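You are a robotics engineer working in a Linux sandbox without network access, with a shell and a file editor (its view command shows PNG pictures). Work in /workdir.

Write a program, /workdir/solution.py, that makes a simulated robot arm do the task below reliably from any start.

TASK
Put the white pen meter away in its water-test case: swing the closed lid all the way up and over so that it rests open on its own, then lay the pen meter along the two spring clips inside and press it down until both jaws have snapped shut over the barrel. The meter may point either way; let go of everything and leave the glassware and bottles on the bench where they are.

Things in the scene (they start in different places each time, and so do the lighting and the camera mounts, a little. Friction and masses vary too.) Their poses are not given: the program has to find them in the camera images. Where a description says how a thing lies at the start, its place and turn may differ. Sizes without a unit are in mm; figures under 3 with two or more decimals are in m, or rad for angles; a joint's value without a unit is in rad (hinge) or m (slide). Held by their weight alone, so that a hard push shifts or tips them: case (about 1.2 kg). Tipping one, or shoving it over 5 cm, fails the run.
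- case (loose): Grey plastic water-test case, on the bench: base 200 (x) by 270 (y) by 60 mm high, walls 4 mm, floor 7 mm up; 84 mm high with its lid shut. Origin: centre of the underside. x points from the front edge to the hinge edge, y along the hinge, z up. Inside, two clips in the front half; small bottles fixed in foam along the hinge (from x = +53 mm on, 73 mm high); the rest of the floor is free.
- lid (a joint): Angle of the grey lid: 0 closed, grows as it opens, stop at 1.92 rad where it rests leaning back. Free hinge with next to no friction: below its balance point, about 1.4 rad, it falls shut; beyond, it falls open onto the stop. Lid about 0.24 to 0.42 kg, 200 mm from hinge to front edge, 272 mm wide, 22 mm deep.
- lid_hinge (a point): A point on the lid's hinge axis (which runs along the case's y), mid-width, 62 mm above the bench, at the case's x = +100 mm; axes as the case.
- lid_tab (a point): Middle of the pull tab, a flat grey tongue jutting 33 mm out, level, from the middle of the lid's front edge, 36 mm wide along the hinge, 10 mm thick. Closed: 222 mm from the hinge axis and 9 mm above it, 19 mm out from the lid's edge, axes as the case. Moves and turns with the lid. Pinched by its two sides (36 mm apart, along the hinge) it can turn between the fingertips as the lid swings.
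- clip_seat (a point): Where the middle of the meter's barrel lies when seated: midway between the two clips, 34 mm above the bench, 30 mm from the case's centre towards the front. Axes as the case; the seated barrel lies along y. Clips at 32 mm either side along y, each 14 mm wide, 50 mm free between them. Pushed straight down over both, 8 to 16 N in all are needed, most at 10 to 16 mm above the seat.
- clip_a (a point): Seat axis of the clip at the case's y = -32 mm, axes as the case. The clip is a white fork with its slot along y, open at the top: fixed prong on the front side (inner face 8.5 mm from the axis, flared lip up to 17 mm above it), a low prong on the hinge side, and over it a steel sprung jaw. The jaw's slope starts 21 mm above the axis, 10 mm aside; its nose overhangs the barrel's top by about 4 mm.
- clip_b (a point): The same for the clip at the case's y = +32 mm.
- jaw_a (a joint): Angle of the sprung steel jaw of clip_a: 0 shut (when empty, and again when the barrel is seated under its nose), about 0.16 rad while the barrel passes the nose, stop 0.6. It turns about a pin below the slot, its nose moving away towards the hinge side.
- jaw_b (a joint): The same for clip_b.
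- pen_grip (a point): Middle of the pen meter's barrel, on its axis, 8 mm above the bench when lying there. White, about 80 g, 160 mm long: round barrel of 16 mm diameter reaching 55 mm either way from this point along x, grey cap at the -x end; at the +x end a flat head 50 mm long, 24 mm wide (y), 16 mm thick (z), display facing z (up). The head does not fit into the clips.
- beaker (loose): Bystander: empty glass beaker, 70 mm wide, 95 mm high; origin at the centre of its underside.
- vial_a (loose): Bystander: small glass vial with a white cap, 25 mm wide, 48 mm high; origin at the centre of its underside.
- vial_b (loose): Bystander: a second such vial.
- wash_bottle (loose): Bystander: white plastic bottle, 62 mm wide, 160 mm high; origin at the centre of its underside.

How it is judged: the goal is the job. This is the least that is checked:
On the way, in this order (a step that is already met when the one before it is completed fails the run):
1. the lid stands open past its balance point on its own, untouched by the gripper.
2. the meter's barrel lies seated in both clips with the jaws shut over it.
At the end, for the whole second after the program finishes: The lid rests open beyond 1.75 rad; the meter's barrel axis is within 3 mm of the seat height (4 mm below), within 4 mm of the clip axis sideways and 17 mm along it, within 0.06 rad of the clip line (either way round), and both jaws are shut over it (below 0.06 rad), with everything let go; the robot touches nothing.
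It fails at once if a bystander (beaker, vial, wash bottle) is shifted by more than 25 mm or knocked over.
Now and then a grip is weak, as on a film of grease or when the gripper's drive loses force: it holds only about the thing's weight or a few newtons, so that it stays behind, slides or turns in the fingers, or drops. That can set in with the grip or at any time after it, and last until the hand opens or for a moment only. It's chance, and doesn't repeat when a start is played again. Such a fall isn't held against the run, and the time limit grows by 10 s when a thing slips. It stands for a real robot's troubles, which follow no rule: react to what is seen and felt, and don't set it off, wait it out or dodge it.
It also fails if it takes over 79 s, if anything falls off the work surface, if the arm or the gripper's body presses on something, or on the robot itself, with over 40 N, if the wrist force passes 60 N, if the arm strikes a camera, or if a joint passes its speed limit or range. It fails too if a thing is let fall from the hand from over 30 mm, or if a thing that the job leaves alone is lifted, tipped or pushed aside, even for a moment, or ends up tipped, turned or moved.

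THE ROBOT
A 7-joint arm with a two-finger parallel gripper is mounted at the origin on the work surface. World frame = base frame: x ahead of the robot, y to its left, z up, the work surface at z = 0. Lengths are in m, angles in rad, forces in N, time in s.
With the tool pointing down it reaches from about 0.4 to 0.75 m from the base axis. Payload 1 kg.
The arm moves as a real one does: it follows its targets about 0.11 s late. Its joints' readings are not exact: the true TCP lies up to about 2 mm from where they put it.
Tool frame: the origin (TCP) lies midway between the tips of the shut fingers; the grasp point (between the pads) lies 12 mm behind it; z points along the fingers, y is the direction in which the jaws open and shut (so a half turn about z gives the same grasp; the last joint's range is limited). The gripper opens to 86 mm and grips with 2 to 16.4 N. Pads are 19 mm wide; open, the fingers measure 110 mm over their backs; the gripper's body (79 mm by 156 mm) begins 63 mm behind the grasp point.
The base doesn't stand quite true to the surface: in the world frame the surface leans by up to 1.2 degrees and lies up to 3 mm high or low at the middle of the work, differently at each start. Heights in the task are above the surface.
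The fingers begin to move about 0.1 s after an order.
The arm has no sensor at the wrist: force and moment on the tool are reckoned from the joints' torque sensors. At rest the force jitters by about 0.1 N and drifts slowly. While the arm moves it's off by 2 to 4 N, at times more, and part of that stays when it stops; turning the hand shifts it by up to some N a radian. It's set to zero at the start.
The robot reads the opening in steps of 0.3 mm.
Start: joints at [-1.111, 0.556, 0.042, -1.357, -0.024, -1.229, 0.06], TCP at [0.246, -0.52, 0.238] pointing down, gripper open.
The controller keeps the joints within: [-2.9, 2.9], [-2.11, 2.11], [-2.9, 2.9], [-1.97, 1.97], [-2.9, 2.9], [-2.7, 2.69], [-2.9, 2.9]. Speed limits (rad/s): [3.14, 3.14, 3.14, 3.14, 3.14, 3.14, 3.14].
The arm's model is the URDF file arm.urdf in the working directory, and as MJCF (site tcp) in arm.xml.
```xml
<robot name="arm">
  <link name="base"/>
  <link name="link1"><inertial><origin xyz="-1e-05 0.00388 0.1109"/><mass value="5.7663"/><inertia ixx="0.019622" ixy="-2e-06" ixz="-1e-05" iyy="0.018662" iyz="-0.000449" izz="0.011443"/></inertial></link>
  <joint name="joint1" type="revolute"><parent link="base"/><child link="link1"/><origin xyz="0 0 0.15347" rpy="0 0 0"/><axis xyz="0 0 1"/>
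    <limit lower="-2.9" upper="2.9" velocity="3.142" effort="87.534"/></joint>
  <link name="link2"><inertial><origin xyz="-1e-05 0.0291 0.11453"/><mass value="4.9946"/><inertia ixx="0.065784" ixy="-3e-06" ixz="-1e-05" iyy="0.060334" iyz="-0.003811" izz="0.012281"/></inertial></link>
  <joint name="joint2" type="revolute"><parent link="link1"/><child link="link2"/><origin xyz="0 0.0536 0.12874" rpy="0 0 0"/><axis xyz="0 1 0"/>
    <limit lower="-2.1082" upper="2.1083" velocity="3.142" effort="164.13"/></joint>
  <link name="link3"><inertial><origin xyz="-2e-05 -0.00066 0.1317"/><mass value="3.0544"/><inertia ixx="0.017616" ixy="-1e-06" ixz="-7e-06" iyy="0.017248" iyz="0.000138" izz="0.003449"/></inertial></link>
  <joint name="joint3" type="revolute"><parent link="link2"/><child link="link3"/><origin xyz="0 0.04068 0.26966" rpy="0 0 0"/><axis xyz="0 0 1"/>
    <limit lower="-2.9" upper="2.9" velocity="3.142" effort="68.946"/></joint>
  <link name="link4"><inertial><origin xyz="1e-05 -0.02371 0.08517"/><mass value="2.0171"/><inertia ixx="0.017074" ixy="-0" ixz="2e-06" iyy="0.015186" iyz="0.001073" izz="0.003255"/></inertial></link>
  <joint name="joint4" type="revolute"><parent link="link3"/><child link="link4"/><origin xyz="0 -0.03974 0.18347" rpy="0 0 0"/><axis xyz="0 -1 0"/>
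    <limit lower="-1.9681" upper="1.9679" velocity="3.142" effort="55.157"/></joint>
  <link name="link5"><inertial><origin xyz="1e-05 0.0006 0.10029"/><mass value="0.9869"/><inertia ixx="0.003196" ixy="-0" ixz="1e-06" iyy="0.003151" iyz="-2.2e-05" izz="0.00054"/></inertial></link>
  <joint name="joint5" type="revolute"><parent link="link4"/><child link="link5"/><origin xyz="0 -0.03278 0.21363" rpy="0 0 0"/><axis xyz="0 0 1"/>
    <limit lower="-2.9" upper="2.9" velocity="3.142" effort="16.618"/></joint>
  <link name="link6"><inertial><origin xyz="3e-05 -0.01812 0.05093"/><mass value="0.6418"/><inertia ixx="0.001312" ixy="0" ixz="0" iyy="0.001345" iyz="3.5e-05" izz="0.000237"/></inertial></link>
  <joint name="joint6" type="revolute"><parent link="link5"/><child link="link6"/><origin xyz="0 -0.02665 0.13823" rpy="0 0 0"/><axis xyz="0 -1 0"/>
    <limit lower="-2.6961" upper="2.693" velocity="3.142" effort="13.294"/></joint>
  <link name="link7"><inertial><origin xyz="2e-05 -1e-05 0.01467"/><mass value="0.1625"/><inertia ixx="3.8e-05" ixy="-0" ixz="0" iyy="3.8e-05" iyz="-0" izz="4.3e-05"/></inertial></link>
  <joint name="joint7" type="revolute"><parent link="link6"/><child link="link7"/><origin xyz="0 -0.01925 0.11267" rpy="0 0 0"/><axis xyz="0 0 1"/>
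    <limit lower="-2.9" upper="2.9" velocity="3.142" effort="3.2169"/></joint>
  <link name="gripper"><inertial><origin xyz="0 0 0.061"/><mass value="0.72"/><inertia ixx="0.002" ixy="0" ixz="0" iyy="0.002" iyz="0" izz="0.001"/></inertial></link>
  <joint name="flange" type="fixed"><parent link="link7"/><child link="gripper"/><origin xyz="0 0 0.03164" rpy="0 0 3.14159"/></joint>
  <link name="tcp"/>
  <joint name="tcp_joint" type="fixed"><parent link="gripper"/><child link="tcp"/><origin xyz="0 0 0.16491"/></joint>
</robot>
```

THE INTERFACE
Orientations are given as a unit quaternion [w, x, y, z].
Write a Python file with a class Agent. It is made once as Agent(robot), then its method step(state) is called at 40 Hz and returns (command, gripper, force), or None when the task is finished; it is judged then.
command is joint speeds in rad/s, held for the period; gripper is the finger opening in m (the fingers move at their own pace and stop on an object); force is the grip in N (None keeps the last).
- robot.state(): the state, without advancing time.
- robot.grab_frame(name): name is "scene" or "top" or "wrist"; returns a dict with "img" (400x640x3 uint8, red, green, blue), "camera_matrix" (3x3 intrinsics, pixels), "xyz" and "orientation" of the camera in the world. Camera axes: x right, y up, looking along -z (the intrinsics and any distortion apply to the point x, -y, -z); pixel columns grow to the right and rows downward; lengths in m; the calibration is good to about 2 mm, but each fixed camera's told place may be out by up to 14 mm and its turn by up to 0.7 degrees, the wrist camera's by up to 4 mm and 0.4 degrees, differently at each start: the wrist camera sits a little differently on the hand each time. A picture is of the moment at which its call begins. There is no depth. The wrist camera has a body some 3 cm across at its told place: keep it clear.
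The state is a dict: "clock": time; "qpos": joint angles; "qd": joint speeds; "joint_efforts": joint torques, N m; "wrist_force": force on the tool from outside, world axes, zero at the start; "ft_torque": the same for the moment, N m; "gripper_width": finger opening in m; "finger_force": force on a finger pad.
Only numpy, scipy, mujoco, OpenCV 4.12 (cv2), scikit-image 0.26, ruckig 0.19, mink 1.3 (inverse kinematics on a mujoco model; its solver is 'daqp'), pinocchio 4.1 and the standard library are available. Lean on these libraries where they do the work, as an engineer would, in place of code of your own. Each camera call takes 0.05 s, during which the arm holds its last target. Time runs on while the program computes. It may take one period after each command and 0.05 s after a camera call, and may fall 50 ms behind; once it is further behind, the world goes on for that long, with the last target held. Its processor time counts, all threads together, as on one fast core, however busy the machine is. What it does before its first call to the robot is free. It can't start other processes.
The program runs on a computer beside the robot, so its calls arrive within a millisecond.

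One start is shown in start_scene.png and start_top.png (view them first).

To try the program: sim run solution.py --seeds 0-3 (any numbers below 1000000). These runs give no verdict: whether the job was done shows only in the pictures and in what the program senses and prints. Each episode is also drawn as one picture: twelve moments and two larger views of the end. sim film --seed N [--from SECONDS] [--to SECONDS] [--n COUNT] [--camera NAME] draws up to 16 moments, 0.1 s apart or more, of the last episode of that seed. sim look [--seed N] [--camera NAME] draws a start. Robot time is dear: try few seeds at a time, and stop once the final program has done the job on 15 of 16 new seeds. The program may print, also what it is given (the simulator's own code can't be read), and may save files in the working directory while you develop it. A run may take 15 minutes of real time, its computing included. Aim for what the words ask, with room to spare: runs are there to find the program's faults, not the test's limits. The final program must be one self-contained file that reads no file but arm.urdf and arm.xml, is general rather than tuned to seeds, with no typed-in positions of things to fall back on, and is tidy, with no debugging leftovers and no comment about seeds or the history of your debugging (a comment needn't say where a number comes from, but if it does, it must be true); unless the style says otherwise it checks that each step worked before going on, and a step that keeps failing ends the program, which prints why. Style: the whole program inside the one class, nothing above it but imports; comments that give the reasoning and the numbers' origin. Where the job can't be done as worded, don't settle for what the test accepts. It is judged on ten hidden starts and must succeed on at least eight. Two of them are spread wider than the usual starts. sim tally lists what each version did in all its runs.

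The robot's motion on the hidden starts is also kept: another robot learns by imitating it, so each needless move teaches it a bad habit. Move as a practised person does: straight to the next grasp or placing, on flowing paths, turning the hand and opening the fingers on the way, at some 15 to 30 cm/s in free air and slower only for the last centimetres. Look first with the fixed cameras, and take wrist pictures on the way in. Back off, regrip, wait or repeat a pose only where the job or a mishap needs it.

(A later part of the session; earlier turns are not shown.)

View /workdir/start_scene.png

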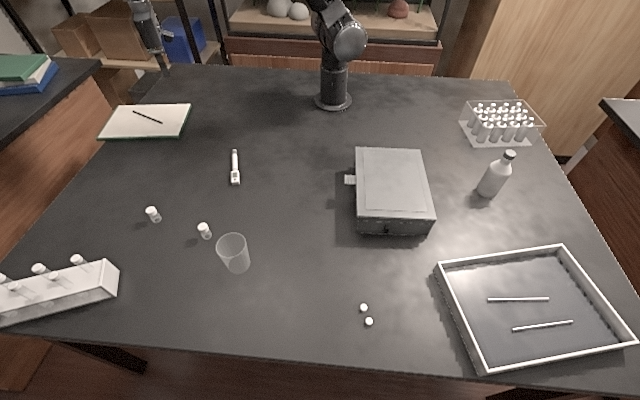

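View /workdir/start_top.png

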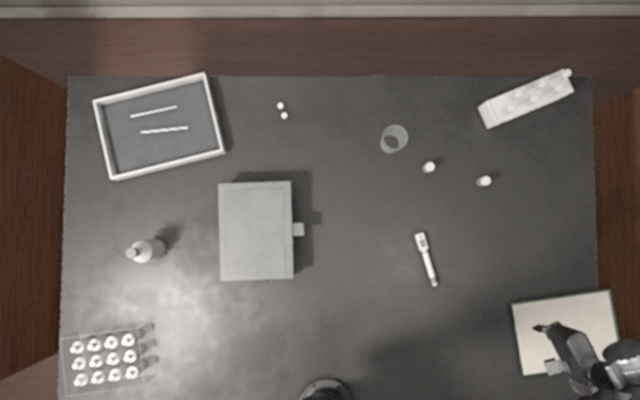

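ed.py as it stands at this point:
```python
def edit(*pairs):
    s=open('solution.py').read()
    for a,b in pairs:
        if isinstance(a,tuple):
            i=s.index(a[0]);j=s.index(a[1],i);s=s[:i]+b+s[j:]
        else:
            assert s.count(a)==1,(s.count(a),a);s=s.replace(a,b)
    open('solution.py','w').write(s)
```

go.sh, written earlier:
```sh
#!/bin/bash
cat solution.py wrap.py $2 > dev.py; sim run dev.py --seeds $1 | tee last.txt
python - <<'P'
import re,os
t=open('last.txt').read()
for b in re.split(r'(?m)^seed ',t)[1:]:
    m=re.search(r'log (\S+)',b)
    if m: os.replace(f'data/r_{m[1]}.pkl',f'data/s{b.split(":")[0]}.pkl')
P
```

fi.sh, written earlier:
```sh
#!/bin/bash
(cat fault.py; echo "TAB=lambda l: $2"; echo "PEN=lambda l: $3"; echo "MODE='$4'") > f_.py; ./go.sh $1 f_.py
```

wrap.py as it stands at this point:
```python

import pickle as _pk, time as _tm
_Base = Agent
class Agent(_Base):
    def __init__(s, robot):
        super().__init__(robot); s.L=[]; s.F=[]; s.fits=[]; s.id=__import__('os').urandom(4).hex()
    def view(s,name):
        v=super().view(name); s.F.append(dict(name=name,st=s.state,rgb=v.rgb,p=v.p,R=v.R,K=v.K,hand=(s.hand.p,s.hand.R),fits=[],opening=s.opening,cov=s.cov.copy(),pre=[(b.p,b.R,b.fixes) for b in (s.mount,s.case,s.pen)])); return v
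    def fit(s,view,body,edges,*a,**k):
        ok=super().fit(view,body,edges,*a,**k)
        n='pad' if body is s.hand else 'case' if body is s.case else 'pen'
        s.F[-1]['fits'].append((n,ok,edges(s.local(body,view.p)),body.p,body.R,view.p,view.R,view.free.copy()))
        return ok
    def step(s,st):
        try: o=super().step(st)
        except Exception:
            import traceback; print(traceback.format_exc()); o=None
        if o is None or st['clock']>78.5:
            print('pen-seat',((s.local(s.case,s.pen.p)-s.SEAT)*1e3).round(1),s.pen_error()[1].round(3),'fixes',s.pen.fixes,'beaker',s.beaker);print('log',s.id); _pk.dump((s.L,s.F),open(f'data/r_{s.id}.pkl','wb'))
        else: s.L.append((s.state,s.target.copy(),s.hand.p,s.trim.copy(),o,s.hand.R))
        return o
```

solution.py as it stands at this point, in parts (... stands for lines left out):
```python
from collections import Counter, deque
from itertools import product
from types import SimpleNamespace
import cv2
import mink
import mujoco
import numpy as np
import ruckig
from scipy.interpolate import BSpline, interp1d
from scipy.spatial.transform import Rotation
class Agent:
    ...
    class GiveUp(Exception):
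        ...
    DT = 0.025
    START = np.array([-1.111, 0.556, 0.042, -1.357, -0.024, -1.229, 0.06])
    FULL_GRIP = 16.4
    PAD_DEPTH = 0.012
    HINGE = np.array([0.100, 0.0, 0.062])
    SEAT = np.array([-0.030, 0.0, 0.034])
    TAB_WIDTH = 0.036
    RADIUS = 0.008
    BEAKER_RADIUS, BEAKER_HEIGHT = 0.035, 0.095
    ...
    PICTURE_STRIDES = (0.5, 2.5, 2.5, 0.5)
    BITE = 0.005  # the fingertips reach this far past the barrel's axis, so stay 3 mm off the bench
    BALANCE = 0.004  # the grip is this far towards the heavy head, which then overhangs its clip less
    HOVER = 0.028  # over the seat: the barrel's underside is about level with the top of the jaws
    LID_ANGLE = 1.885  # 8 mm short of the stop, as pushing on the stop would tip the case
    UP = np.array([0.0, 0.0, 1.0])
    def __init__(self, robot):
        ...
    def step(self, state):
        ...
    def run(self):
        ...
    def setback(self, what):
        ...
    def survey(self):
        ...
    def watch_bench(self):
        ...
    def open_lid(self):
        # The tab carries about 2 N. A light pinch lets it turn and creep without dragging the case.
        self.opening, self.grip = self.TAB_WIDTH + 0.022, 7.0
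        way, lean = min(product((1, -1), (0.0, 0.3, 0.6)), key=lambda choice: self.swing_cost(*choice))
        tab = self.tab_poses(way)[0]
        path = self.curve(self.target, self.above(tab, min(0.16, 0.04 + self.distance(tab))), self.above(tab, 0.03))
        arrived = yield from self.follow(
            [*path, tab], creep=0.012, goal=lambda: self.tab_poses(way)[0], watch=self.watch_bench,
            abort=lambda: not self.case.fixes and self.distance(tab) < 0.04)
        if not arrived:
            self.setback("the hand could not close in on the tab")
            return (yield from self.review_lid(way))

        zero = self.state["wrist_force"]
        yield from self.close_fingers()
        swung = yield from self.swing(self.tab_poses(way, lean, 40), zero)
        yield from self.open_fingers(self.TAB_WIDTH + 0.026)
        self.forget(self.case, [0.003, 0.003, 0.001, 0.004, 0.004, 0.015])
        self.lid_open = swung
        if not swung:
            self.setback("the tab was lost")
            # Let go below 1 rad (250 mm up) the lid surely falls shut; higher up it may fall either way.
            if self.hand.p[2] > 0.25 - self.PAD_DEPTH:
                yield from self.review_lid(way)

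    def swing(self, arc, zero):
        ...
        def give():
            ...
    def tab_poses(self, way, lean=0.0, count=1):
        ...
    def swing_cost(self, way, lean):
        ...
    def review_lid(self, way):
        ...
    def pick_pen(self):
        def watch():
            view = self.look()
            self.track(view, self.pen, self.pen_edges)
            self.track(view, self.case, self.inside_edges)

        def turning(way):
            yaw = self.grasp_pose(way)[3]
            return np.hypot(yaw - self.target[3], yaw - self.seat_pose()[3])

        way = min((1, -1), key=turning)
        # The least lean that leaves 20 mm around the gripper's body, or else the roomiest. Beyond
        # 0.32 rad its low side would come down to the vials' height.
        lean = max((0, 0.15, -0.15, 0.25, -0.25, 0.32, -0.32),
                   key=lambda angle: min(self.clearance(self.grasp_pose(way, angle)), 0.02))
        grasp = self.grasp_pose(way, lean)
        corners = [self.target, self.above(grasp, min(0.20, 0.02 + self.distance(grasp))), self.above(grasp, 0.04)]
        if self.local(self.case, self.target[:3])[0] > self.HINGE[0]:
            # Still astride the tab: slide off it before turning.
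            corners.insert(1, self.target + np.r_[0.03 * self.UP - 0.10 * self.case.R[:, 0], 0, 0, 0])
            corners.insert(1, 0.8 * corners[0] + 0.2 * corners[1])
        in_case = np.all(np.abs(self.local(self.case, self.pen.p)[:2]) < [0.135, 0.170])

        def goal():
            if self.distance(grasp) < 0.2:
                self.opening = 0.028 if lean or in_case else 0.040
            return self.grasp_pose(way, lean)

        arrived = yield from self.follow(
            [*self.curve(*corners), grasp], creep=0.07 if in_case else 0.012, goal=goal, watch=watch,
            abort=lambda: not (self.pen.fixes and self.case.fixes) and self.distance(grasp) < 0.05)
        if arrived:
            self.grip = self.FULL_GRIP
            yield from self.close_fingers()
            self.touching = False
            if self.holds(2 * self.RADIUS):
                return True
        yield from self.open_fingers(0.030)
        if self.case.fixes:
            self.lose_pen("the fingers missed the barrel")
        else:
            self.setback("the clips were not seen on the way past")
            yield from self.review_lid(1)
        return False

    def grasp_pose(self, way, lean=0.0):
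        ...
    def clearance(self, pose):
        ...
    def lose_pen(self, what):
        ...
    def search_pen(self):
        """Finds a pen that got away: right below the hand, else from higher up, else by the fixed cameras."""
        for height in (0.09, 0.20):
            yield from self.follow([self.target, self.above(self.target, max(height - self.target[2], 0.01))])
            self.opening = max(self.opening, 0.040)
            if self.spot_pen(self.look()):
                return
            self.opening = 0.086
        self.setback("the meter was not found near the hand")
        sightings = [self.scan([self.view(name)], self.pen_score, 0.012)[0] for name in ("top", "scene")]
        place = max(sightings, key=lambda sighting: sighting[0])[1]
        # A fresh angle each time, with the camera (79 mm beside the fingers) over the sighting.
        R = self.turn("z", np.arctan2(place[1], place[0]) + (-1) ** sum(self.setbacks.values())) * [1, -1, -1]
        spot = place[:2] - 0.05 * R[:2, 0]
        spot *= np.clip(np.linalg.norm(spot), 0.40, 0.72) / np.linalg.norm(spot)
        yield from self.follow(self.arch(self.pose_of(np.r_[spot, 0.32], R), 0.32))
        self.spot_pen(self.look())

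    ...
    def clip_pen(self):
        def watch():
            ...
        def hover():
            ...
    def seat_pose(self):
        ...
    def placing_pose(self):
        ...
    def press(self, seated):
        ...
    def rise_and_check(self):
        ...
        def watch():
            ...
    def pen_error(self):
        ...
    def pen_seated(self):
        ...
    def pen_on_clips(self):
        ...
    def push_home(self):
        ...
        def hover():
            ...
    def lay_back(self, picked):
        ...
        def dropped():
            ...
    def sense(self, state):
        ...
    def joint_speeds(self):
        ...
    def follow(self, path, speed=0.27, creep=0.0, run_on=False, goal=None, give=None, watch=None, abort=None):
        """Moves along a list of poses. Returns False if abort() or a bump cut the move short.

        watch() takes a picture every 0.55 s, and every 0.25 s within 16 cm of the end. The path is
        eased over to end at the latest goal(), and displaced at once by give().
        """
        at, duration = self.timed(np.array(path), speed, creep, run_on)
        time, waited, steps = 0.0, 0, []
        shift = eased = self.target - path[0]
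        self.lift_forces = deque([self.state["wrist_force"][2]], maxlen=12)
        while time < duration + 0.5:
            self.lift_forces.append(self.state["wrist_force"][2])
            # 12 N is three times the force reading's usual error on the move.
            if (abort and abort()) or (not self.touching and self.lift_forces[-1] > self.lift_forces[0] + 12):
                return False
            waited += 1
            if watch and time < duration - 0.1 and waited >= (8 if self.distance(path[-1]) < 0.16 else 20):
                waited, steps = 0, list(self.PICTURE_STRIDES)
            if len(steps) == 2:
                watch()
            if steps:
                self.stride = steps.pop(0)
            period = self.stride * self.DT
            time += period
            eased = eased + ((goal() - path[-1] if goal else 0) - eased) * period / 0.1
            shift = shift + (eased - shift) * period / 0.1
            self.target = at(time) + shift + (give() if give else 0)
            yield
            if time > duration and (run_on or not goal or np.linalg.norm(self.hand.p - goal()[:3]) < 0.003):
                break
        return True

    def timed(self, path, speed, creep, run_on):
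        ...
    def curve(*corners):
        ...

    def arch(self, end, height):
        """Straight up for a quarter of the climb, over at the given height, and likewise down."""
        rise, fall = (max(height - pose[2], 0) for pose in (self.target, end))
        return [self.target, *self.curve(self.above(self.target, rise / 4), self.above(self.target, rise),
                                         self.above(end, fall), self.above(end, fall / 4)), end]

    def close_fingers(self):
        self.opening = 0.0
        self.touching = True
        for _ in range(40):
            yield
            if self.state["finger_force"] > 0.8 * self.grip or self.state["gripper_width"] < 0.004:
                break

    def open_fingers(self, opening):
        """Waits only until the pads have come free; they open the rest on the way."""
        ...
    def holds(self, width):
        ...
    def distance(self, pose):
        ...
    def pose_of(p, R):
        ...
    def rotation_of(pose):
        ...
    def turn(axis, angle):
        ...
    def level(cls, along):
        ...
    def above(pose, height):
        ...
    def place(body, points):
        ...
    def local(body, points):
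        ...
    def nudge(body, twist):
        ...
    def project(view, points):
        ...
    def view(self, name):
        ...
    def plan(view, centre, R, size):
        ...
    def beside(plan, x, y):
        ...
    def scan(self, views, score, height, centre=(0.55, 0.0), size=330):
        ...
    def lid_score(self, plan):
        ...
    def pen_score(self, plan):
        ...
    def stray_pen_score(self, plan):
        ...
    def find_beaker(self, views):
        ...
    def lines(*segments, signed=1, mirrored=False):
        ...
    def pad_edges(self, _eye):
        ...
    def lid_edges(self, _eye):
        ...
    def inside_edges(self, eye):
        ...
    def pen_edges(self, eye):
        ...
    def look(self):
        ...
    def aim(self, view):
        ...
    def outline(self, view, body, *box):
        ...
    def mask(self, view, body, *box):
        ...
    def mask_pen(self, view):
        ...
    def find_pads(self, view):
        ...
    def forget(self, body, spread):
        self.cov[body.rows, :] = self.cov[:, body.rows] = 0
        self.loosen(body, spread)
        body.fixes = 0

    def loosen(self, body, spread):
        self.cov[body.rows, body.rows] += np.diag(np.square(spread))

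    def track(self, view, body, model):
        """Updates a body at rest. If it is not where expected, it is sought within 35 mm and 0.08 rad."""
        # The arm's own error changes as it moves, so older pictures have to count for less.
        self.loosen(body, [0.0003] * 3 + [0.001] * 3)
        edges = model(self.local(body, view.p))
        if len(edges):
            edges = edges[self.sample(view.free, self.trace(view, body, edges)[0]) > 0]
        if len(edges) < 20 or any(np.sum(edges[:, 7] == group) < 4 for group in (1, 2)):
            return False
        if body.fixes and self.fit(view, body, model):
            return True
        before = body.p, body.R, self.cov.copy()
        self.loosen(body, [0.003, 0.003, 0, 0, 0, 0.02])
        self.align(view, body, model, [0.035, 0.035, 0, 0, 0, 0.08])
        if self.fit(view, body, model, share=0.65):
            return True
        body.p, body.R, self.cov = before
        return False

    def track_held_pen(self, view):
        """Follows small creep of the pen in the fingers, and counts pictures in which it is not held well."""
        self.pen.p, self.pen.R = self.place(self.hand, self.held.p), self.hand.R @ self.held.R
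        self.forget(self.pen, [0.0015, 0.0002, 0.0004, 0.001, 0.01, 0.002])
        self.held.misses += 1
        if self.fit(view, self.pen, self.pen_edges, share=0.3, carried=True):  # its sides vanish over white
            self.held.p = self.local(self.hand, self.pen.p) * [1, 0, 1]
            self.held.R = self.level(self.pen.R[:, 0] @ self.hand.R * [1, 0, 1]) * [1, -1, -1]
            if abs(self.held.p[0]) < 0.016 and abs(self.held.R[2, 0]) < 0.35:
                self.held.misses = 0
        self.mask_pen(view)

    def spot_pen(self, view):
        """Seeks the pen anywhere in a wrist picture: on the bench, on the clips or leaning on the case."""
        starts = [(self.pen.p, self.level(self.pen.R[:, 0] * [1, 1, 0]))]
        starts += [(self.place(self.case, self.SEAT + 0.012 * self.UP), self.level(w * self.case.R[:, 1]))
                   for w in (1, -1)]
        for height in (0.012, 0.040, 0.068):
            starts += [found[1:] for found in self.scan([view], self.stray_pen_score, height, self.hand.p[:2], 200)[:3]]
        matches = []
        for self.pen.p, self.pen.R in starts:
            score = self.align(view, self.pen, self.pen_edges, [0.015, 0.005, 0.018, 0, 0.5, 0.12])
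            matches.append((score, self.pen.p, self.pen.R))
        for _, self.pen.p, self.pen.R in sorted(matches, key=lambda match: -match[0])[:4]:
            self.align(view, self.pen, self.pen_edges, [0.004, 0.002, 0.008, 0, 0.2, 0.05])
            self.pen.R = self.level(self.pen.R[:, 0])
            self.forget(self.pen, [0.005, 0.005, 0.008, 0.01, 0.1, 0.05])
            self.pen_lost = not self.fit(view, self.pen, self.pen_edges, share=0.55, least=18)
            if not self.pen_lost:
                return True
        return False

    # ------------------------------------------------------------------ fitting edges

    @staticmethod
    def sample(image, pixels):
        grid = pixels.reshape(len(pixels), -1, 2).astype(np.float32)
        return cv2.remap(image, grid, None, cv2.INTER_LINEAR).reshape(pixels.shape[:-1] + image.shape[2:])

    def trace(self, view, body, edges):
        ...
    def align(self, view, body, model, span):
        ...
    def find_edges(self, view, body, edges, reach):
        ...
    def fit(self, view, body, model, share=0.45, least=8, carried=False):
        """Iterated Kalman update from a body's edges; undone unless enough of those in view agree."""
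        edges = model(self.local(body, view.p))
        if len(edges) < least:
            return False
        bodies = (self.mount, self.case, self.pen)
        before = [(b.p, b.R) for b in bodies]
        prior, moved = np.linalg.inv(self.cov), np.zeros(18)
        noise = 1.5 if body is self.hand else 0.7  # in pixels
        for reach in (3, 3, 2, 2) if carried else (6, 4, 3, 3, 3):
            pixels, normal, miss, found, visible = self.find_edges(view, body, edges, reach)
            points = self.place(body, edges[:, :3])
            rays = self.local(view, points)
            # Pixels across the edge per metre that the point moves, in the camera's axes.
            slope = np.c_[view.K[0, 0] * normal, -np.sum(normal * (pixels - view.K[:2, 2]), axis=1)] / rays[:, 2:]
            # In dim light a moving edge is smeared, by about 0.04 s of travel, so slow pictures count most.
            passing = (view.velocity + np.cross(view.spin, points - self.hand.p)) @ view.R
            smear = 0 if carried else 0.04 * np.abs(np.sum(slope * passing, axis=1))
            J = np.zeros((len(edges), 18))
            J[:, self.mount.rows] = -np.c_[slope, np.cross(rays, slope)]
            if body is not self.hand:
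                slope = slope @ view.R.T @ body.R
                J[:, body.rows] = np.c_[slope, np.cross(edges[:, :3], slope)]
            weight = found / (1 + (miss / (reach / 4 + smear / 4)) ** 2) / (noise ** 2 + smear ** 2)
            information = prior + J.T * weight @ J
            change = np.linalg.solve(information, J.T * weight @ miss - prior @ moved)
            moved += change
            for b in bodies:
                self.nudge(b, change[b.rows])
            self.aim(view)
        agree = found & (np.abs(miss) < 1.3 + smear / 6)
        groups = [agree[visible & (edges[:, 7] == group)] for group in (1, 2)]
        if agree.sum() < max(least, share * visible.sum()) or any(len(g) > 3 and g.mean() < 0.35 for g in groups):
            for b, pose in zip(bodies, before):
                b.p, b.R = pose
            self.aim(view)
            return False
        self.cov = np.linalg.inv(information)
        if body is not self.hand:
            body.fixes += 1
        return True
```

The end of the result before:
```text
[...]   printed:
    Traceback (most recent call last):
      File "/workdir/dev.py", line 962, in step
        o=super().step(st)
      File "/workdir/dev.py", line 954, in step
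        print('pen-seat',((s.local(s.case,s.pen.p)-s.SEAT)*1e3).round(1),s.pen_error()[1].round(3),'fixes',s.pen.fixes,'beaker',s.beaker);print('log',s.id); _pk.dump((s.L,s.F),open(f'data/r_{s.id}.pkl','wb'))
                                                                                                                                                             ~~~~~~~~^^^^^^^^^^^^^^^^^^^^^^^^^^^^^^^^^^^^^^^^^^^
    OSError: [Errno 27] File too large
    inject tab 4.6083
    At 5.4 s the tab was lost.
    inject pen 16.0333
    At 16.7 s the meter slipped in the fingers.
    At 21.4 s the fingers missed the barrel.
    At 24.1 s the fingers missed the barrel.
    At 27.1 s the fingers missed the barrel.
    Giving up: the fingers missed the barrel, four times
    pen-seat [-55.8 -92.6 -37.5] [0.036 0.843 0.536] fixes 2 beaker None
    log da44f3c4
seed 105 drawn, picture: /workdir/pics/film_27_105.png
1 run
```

```bash
cd /workdir; wc -l solution.py; ls -la data/s105.pkl; python an.py 104 l 9.3 10.6 2;python an.py 104 l 11.2 12.5 4; python an.py 104 f 9 19 2| cut -c1-200; sim film --seed 105 --from 16 --to 24 --n 16 --camera wrist
```

View /workdir/m.png

View /workdir/pics/film_27_105.png

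```text
935 solution.py
-rw-r--r-- 1 agent agent 67108864 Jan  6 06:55 data/s105.pkl
9.30 [ 585.1 -241.   161.9] err [-1.4  2.9 -7.2] F [-0.4 -0.1  1.4] w 42.4 ff 0.0
9.40 [ 581.5 -257.3  140.5] err [-1.   5.5 -4.2] F [ 0.4 -0.9  1.1] w 29.9 ff 0.0
9.45 [ 578.9 -263.6  128.8] err [ -1.8  -3.  -22. ] F [-0.4 -0.8  1.5] w 28.6 ff 0.0
9.50 [ 578.7 -269.3  117.3] err [ -1.7   2.  -12.7] F [ 0.2 -1.1  2. ] w 28.4 ff 0.0
9.55 [ 577.9 -273.8  104.6] err [-1.5  4.1 -7.2] F [-0.6 -1.1  1.4] w 28.1 ff 0.0
9.65 [ 576.1 -279.8   80.1] err [-0.8  5.1 -3.6] F [ 0.9 -1.6  0.8] w 28.1 ff 0.0
9.70 [ 575.  -280.6   69.1] err [ -0.3   3.2 -18.1] F [-0.4 -1.   0.8] w 28.1 ff 0.0
9.75 [ 575.6 -281.6   59.8] err [ -0.9   4.  -10.2] F [ 0.3 -0.7  0.4] w 28.1 ff 0.0
9.80 [ 575.9 -282.    50.8] err [-1.2  4.3 -6.2] F [ 0.6 -0.9  1.3] w 28.1 ff 0.0
9.90 [ 576.2 -281.3   35.3] err [-1.5  3.6 -3.6] F [ 0.8 -2.   1.1] w 28.1 ff 0.0
9.95 [ 575.7 -279.7   28.5] err [-1.   2.4 -9.5] F [-0.3 -1.5  1. ] w 28.1 ff 0.0
10.00 [ 575.5 -278.5   23. ] err [-0.8  1.3 -4.7] F [-0.6 -1.1  1.6] w 28.1 ff 0.0
10.05 [ 575.5 -278.1   18.7] err [-0.8  0.9 -2.3] F [-0.8 -0.1  0.7] w 28.1 ff 0.0
10.15 [ 575.8 -277.8   12.8] err [-1.1  0.9 -1. ] F [-0.3 -1.   2.2] w 28.1 ff 0.0
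10.20 [ 575.5 -277.4   10.2] err [-0.8  0.8 -4.3] F [ 0.4 -0.6  1.3] w 28.1 ff 0.0
10.25 [ 575.6 -276.9    7.8] err [-0.9  0.3 -2.3] F [ 0.8 -0.2  1.3] w 28.1 ff 0.0
10.30 [ 575.6 -276.4    5.1] err [-0.9 -0.2 -1. ] F [ 0.8 -0.8  1.7] w 28.1 ff 0.0
10.35 [ 575.  -275.6    2.8] err [-0.3 -0.9 -0.5] F [-0.8 -0.  13.9] w 28.1 ff 7.9
10.40 [ 576.  -276.3    3.3] err [-1.3 -0.2 -1.9] F [ 1.7 -1.   2.5] w 28.1 ff 0.0
11.20 [ 576.5 -277.4   34.8] err [-1.8  1.2  2.3] F [ 0.6 -1.1  1.9] w 28.1 ff 0.0
11.30 [ 574.9 -277.4   27. ] err [-0.2  1.2 -5.3] F [ 0.3 -0.1  0.8] w 28.1 ff 0.0
11.45 [ 575.3 -277.4   15. ] err [-0.6  1.2 -1.2] F [0.  0.3 0.1] w 28.1 ff 0.0
11.55 [ 575.3 -278.4   10.2] err [-0.6  2.2 -3. ] F [-0.3  0.3  1.2] w 28.1 ff 0.0
11.70 [ 575.1 -275.7    2.8] err [-0.5 -0.5 -0.7] F [-3.9  2.1 14. ] w 28.1 ff 7.9
11.80 [ 575.9 -277.     3.2] err [-1.2  0.8 -2. ] F [-1.1  1.3  2.3] w 28.1 ff 0.2
11.90 [ 574.6 -276.6    1.6] err [ 0.1  0.5 -0.4] F [-1.7  1.4  1.3] w 16.7 ff 0.0
12.00 [ 576.3 -274.1    1.5] err [-1.6 -2.  -0.3] F [-1.8  0.3  3.3] w 15.4 ff 16.4
12.10 [ 575.6 -275.1    1.5] err [-0.9 -1.1  0.1] F [-0.6 -0.3  2.6] w 15.4 ff 16.4
12.20 [ 571.6 -274.5    1.6] err [ 3.1 -1.7  4.8] F [ 0.1 -1.4 -1.3] w 15.4 ff 16.4
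12.30 [ 567.9 -271.8   11. ] err [ 6.8 -4.3  8.1] F [-0.1 -0.8 -2.3] w 15.4 ff 16.4
12.40 [ 571.8 -273.4   35.1] err [ 2.9 -2.8  4.6] F [-0.3 -1.2  0.3] w 15.9 ff 2.0
14 9.07 wrist z200 m[  83.1    5.2 -144.3] | pen ok 24/24,0/6,2/4 [ 573.3 -274.3    3.1] [-84.    0.7  -0.1]
15 9.32 wrist z157 m[  83.2    5.2 -144.2] | pen ok 26/26,0/6,4/6 [ 573.3 -273.9    3. ] [-83.9   0.7  -0.1]
16 9.57 wrist z98 m[  83.2    5.2 -144.2]
17 9.82 wrist z47 m[  83.2    5.2 -144.2] | pen ok 21/21,6/6,6/6 [ 573.4 -272.7    3.7] [-83.9   0.8  -0.1]
18 10.07 wrist z17 m[  83.5    5.3 -144.1] | pen ok 21/24,6/6,6/6 [ 573.4 -272.6    4.2] [-83.8   1.   -0. ]
19 10.43 wrist z3 m[  83.5    5.3 -144.1] | pen ok 23/26,6/6,6/6 [ 573.4 -272.4    3.8] [-83.5   1.5   0.1]
20 10.88 wrist z3 m[  83.5    5.3 -144.1] | pen ok 23/26,6/6,6/6 [ 573.4 -272.4    4. ] [-83.6   1.4   0.1]
21 11.12 wrist z31 m[  83.5    5.3 -144.1] | pen ok 19/21,6/6,6/6 [ 573.3 -272.4    4. ] [-83.6   1.4   0.1]
22 11.38 wrist z22 m[  83.5    5.3 -144.1] | pen ok 18/20,6/6,6/6 [ 573.3 -272.3    4. ] [-83.6   1.3   0.1]
23 11.62 wrist z6 m[  83.5    5.3 -144.1] | pen ok 23/26,6/6,6/6 [ 573.4 -272.3    4. ] [-83.6   1.3   0.2]
24 12.45 wrist z48 m[  83.5    5.3 -144.1] | pen NO 15/15,0/6,0/6 [ 570.7 -268.8   50.7] [-83.6   1.9  18. ]
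25 13.00 wrist z147 m[  83.5    5.3 -144.1] | pen NO 2/15,2/6,0/6 [ 581.4 -188.8  149.7] [-68.7   1.4  13.6]
26 16.43 wrist z18 m[  83.5    5.3 -144.1] | pen NO 14/20,0/0,4/6 [ 572.2 -265.   -11.4] [-77.2   4.2  -0. ] | pen NO 12/20,4/6,0/0 [ 573.3 -300.5    5.8] [106.1 -11.3  -0. ] | pen NO 10/23,2/6,0/0 [ 
27 18.02 wrist z198 m[  83.5    5.3 -144.1] | pad ok 17/18 | pen ok 20/26,6/6,6/6 [ 558.6 -265.3    5. ] [-82.9   0.3   0.1]
28 18.74 wrist z179 m[  83.5    5.3 -144. ] | pen ok 20/26,6/6,6/6 [ 558.7 -265.2    5. ] [-82.8   0.1   0.1]
29 18.99 wrist z114 m[  83.5    5.3 -144. ]
picture: /workdir/pics/part_0_105.png
```

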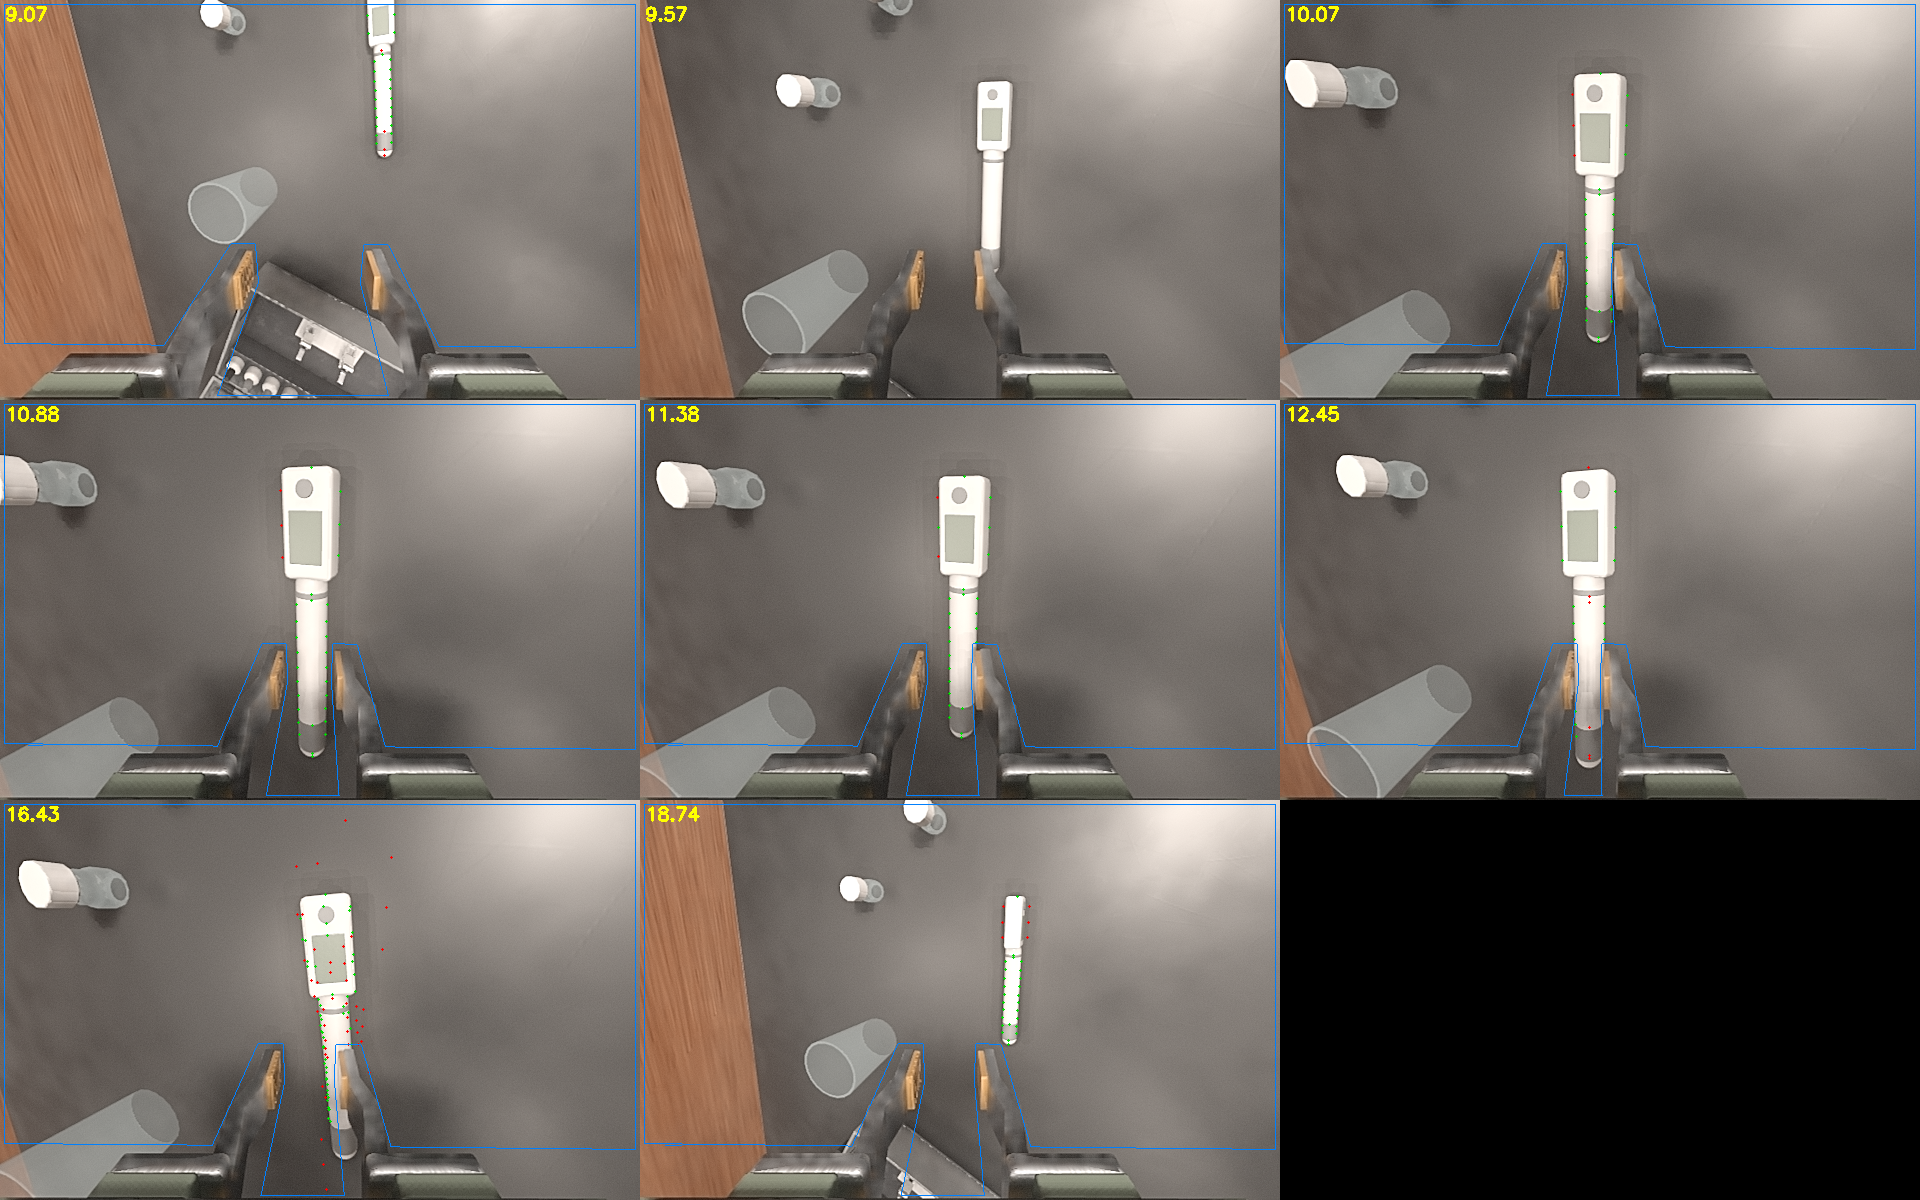

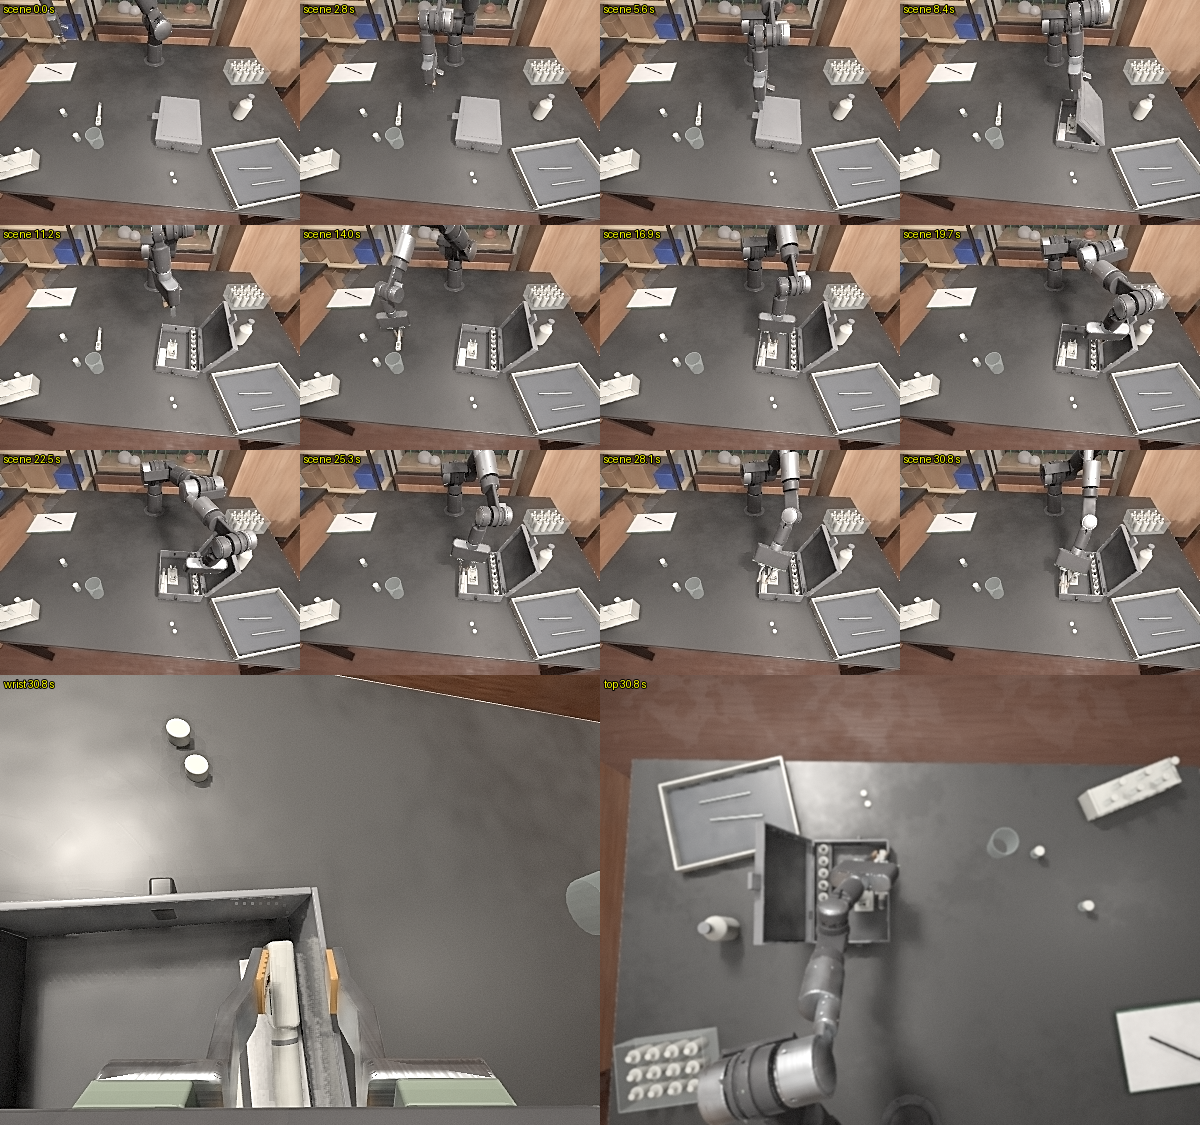

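```bash
cd /workdir; python an.py 104 l 15 16.5 3; python - <<'E'
from ed import edit
edit(
('''            return self.grasp_pose(way, lean)

''','''            return self.above(self.grasp_pose(way, lean), sink)

'''),
('''        grasp = self.grasp_pose(way, lean)
''','''        sink = 0.009 * abs(lean)  # the low fingertip of a leaning hand rises as it closes
        grasp = self.above(self.grasp_pose(way, lean), sink)
'''),
('''            yield from self.close_fingers()
            self.touching = False''','''            yield from self.close_fingers(sink)
            self.touching = False'''),
('''    def close_fingers(self):
        self.opening = 0.0
        self.touching = True
        for _ in range(40):
''','''    def close_fingers(self, sink=0.0):
        """Closes until the grip has built up, lowering the hand by `sink` meanwhile."""
        self.opening = 0.0
        self.touching = True
        for tick in range(40):
            if tick < 4:
                self.target = self.above(self.target, -sink / 4)
'''),
(('''            # 12 N is three times''',"            waited += 1"),'''            # 12 N is three times the force reading's usual error on the move.
            bumped = min(self.lift_forces[-1], self.lift_forces[-2]) > self.lift_forces[0] + 12
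            if (abort and abort()) or (bumped and not self.touching and self.target[2] < self.hand.p[2]):
                self.target[2] = max(self.target[2], self.hand.p[2])
                return False
'''),
(("        self.held.misses += 1\n","            self.held.p = self.local"),'''        self.held.misses += 1
        # The share is low because the barrel's sides vanish over the white plate.
        seen = self.fit(view, self.pen, self.pen_edges, share=0.3, carried=True)
        if not seen:
            self.align(view, self.pen, self.pen_edges, [0.008, 0, 0.005, 0, 0.35, 0])
            seen = self.fit(view, self.pen, self.pen_edges, share=0.55, carried=True)
        if seen:
'''),
(("        for height in (0.09, 0.20):",'        self.setback("the meter was not found'),'''        for height in (0.09, 0.22):
            yield from self.follow([self.target, self.above(self.target, max(height - self.target[2], 0.03))])
            if self.spot_pen(self.look()):
                return
            self.opening = 0.086  # the fingers may be hiding it
'''),
(('        starts = [(self.pen.p','    # ------------------------------------------------------------------ fitting edges'),'''        starts = [(self.pen.p, self.level(self.pen.R[:, 0] * [1, 1, 0]), True)]
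        starts += [(self.place(self.case, self.SEAT + 0.012 * self.UP), self.level(w * self.case.R[:, 1]), True)
                   for w in (1, -1)]
        # The axis is 8 mm up on the bench, 15 mm on the case's floor and 68 mm on its rim.
        for height, propped in ((0.011, False), (0.030, True), (0.060, True)):
            sightings = self.scan([view], self.stray_pen_score, self.case.p[2] + height, self.hand.p[:2], 200)
            starts += [(p, R, propped) for _, p, R in sightings[:5]]
        last_known, matches = (self.pen.p, self.pen.R), []
        for self.pen.p, self.pen.R, propped in starts:
            span = np.array([0.015, 0.005, 0.018, 0, 0.5, 0.12] if propped else [0.015, 0.005, 0.005, 0, 0.04, 0.08])
            self.align(view, self.pen, self.pen_edges, span)
            score = self.align(view, self.pen, self.pen_edges, 0.4 * span)
            matches.append((score * (1 if propped else 1.05), self.pen.p, self.level(self.pen.R[:, 0]), span))
        for _, self.pen.p, self.pen.R, span in sorted(matches, key=lambda match: -match[0]):
            self.forget(self.pen, np.maximum(0.3 * span, 0.003))
            if self.could_be_pen(view) and self.fit(view, self.pen, self.pen_edges, share=0.5, least=18):
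                self.pen_lost = False
                return True
        (self.pen.p, self.pen.R), self.pen_lost = last_known, True
        return False

    def could_be_pen(self, view):
        """Both ends in view and above the bench, and a barrel that is white all along next to its grey band."""
        ends = self.place(self.pen, [(-0.05, 0, 0), (0.10, 0, 0)])
        barrel, band = (self.sample(view.grey, self.project(view, self.place(self.pen, np.outer(xs, [1, 0, 0]))
                                                            + self.RADIUS * self.UP))
                        for xs in (np.linspace(-0.024, 0.040, 20), np.linspace(-0.044, -0.032, 5)))
        return (self.in_view(view, self.pen, self.pen_edges) and ends[:, 2].min() > self.case.p[2] - 0.008
                and np.percentile(barrel, 25) > 1.1 * np.median(band))

'''),
(("        edges = model(self.local(body, view.p))\n        if len(edges):","        if body.fixes and self.fit"),'''        if not self.in_view(view, body, model):
            return False
'''),
("    def track(self,",'''    def in_view(self, view, body, model):
        edges = model(self.local(body, view.p))
        if len(edges):
            edges = edges[self.sample(view.free, self.trace(view, body, edges)[0]) > 0]
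        return len(edges) >= 20 and all(np.sum(edges[:, 7] == group) >= 4 for group in (1, 2))

    def track(self,'''),
)
s=open('wrap.py').read()
s=s.replace("_pk.dump((s.L,s.F)","[f.update(rgb=cv2.imencode('.jpg',f['rgb'],[1,98])[1],fits=[x[:-1]+(cv2.imencode('.png',x[-1])[1],) for x in f['fits']]) for f in s.F if f['rgb'].ndim==3]; _pk.dump((s.L,s.F)")
open('wrap.py','w').write(s)
s=open('go.sh').read()
s=s.replace('''    if m: os.replace(f'data/r_{m[1]}.pkl',f'data/s{b.split(":")[0]}.pkl')''','''    if m:
        import pickle,cv2
        L,F=pickle.load(open(f'data/r_{m[1]}.pkl','rb'));os.remove(f'data/r_{m[1]}.pkl')
        for f in F:f.update(rgb=cv2.imdecode(f['rgb'],1),fits=[x[:-1]+(cv2.imdecode(x[-1],0),) for x in f['fits']])
        pickle.dump((L,F),open(f'data/s{b.split(":")[0]}.pkl','wb'))''')
open('go.sh','w').write(s)
E
./fi.sh 105 "False" "l[0]>-.13" drop;  ./fi.sh 106 "l[0]>.0" "l[0]>-.04 and l[2]<.1" drop; ./fi.sh 104 "False" "l[2]>.03" weak
```

```text
15.00 [ 584.1 -356.3  100.9] err [-0.5  0.8 -1.6] F [-0.9 -1.5  1.3] w 15.9 ff 2.0
15.07 [ 583.  -355.7   99.4] err [ 0.4  2.1 -0.2] F [-0.1 -1.7  2.3] w 15.9 ff 2.0
15.15 [ 580.7 -351.2   95.3] err [2.1 3.1 3.6] F [-1.7 -2.7  4. ] w 15.9 ff 2.0
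15.22 [ 581.7 -341.7   94.8] err [0.2 1.9 2.8] F [ 0.  -1.5  5. ] w 16.2 ff 2.0
15.30 [ 583.1 -330.2   94. ] err [-2.2 -1.1  1. ] F [-0.2 -0.9  5.3] w 15.9 ff 2.0
15.38 [ 582.  -321.1   90.8] err [-2.  -2.   0.4] F [-0.7 -0.7  4. ] w 15.9 ff 2.0
15.45 [ 579.9 -314.2   86. ] err [-0.7 -1.4  0.6] F [-0.2 -0.1  2.7] w 15.4 ff 2.0
15.53 [ 578.5 -307.    79.7] err [-0.1 -1.6  1.3] F [ 0.1 -0.1  2.3] w 15.4 ff 2.1
15.60 [ 577.5 -300.7   74.6] err [ 0.1 -1.5  0. ] F [-0.1  0.5  1.7] w 15.4 ff 2.2
15.68 [ 577.8 -297.1   70.9] err [-0.8  0.4 -3.3] F [-0.5 -0.5  2.7] w 15.4 ff 2.2
15.75 [ 577.3 -294.1   64.7] err [-0.9  2.4 -4.6] F [-1.1 -1.1  2.2] w 15.4 ff 2.2
15.82 [ 575.1 -290.5   55.1] err [ 0.9  3.  -3. ] F [-0.7 -0.3  1.6] w 15.4 ff 2.1
15.90 [ 574.1 -286.9   45.5] err [ 1.5  3.  -1.6] F [-0.4 -0.7  1.3] w 15.4 ff 1.9
15.97 [ 574.5 -282.9   36.4] err [ 0.7  1.9 -1. ] F [-0.2 -0.9  1.3] w 15.1 ff 1.8
16.05 [ 574.8 -279.7   27.2] err [ 0.2  0.9 -0.5] F [-0.3  0.2  1. ] w 14.0 ff 1.5
16.12 [ 574.5 -278.1   18.5] err [ 0.3  0.7 -0.3] F [-0.9  0.1  1.1] w 4.0 ff 0.0
16.20 [ 573.8 -277.1   12.4] err [ 1.   0.5 -1. ] F [-3.9  0.8 14.8] w 0.8 ff 8.0
16.27 [ 577.  -277.9   13.8] err [-2.3  1.3 -2.4] F [ 0.3  0.6 10. ] w 8.2 ff 4.0
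16.35 [ 580.  -277.7   15.8] err [-5.3  1.1 -4.4] F [ 0.8  0.6 15.1] w 20.4 ff 6.1
16.43 [ 582.  -277.7   17.6] err [-7.3  1.1 -6.2] F [-0.1  2.1 22.7] w 31.8 ff 8.6
seed 105: ran (33.46 s, 2.96 s of it while the program computed)
  peaks (forces smoothed over 0.04 s; joint_speed as a share of its limit): {'wrist_N': 22.97, 'joint_speed': 0.42}
  printed:
    inject pen 13.25
    At 13.9 s the meter slipped in the fingers.
    At 17.9 s the fingers missed the barrel.
    At 22.5 s the meter slipped in the fingers.
    At 25.6 s the fingers missed the barrel.
    At 28.8 s the fingers missed the barrel.
    Giving up: the fingers missed the barrel, four times
    pen-seat [-55.4   0.9 -20.3] [0.044 0.998 0.042] fixes 7 beaker None
    log d4b10081
seed 105 drawn, picture: /workdir/pics/film_28_105.png
1 run
seed 106: ran (22.56 s, 0.28 s of it while the program computed)
  peaks (forces smoothed over 0.04 s; joint_speed as a share of its limit): {'wrist_N': 33.83, 'joint_speed': 0.35}
  printed:
    inject tab 5.6333
    At 6.4 s the tab was lost.
    inject pen 18.8083
    Done: the lid is open and the meter is seated in both clips.
    pen-seat [-0.3  0.3  0.1] [0.003 1.    0.016] fixes 3 beaker namespace(p=array([ 0.69813319, -0.19148331,  0.095     ]))
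    log c5247da9
seed 106 drawn, picture: /workdir/pics/film_29_106.png
1 run
seed 104: ran (27.07 s, 1.18 s of it while the program computed)
  peaks (forces smoothed over 0.04 s; joint_speed as a share of its limit): {'wrist_N': 8.26, 'joint_speed': 0.34}
  printed:
    inject pen 11.05
    At 16.2 s the meter slipped in the fingers.
    Done: the lid is open and the meter is seated in both clips.
    pen-seat [-0.5  3.3  0.1] [0.001 1.    0.01 ] fixes 4 beaker namespace(p=array([ 0.65580188, -0.2116872 ,  0.095     ]))
    log 49c9dde7
seed 104 drawn, picture: /workdir/pics/film_30_104.png
1 run
```

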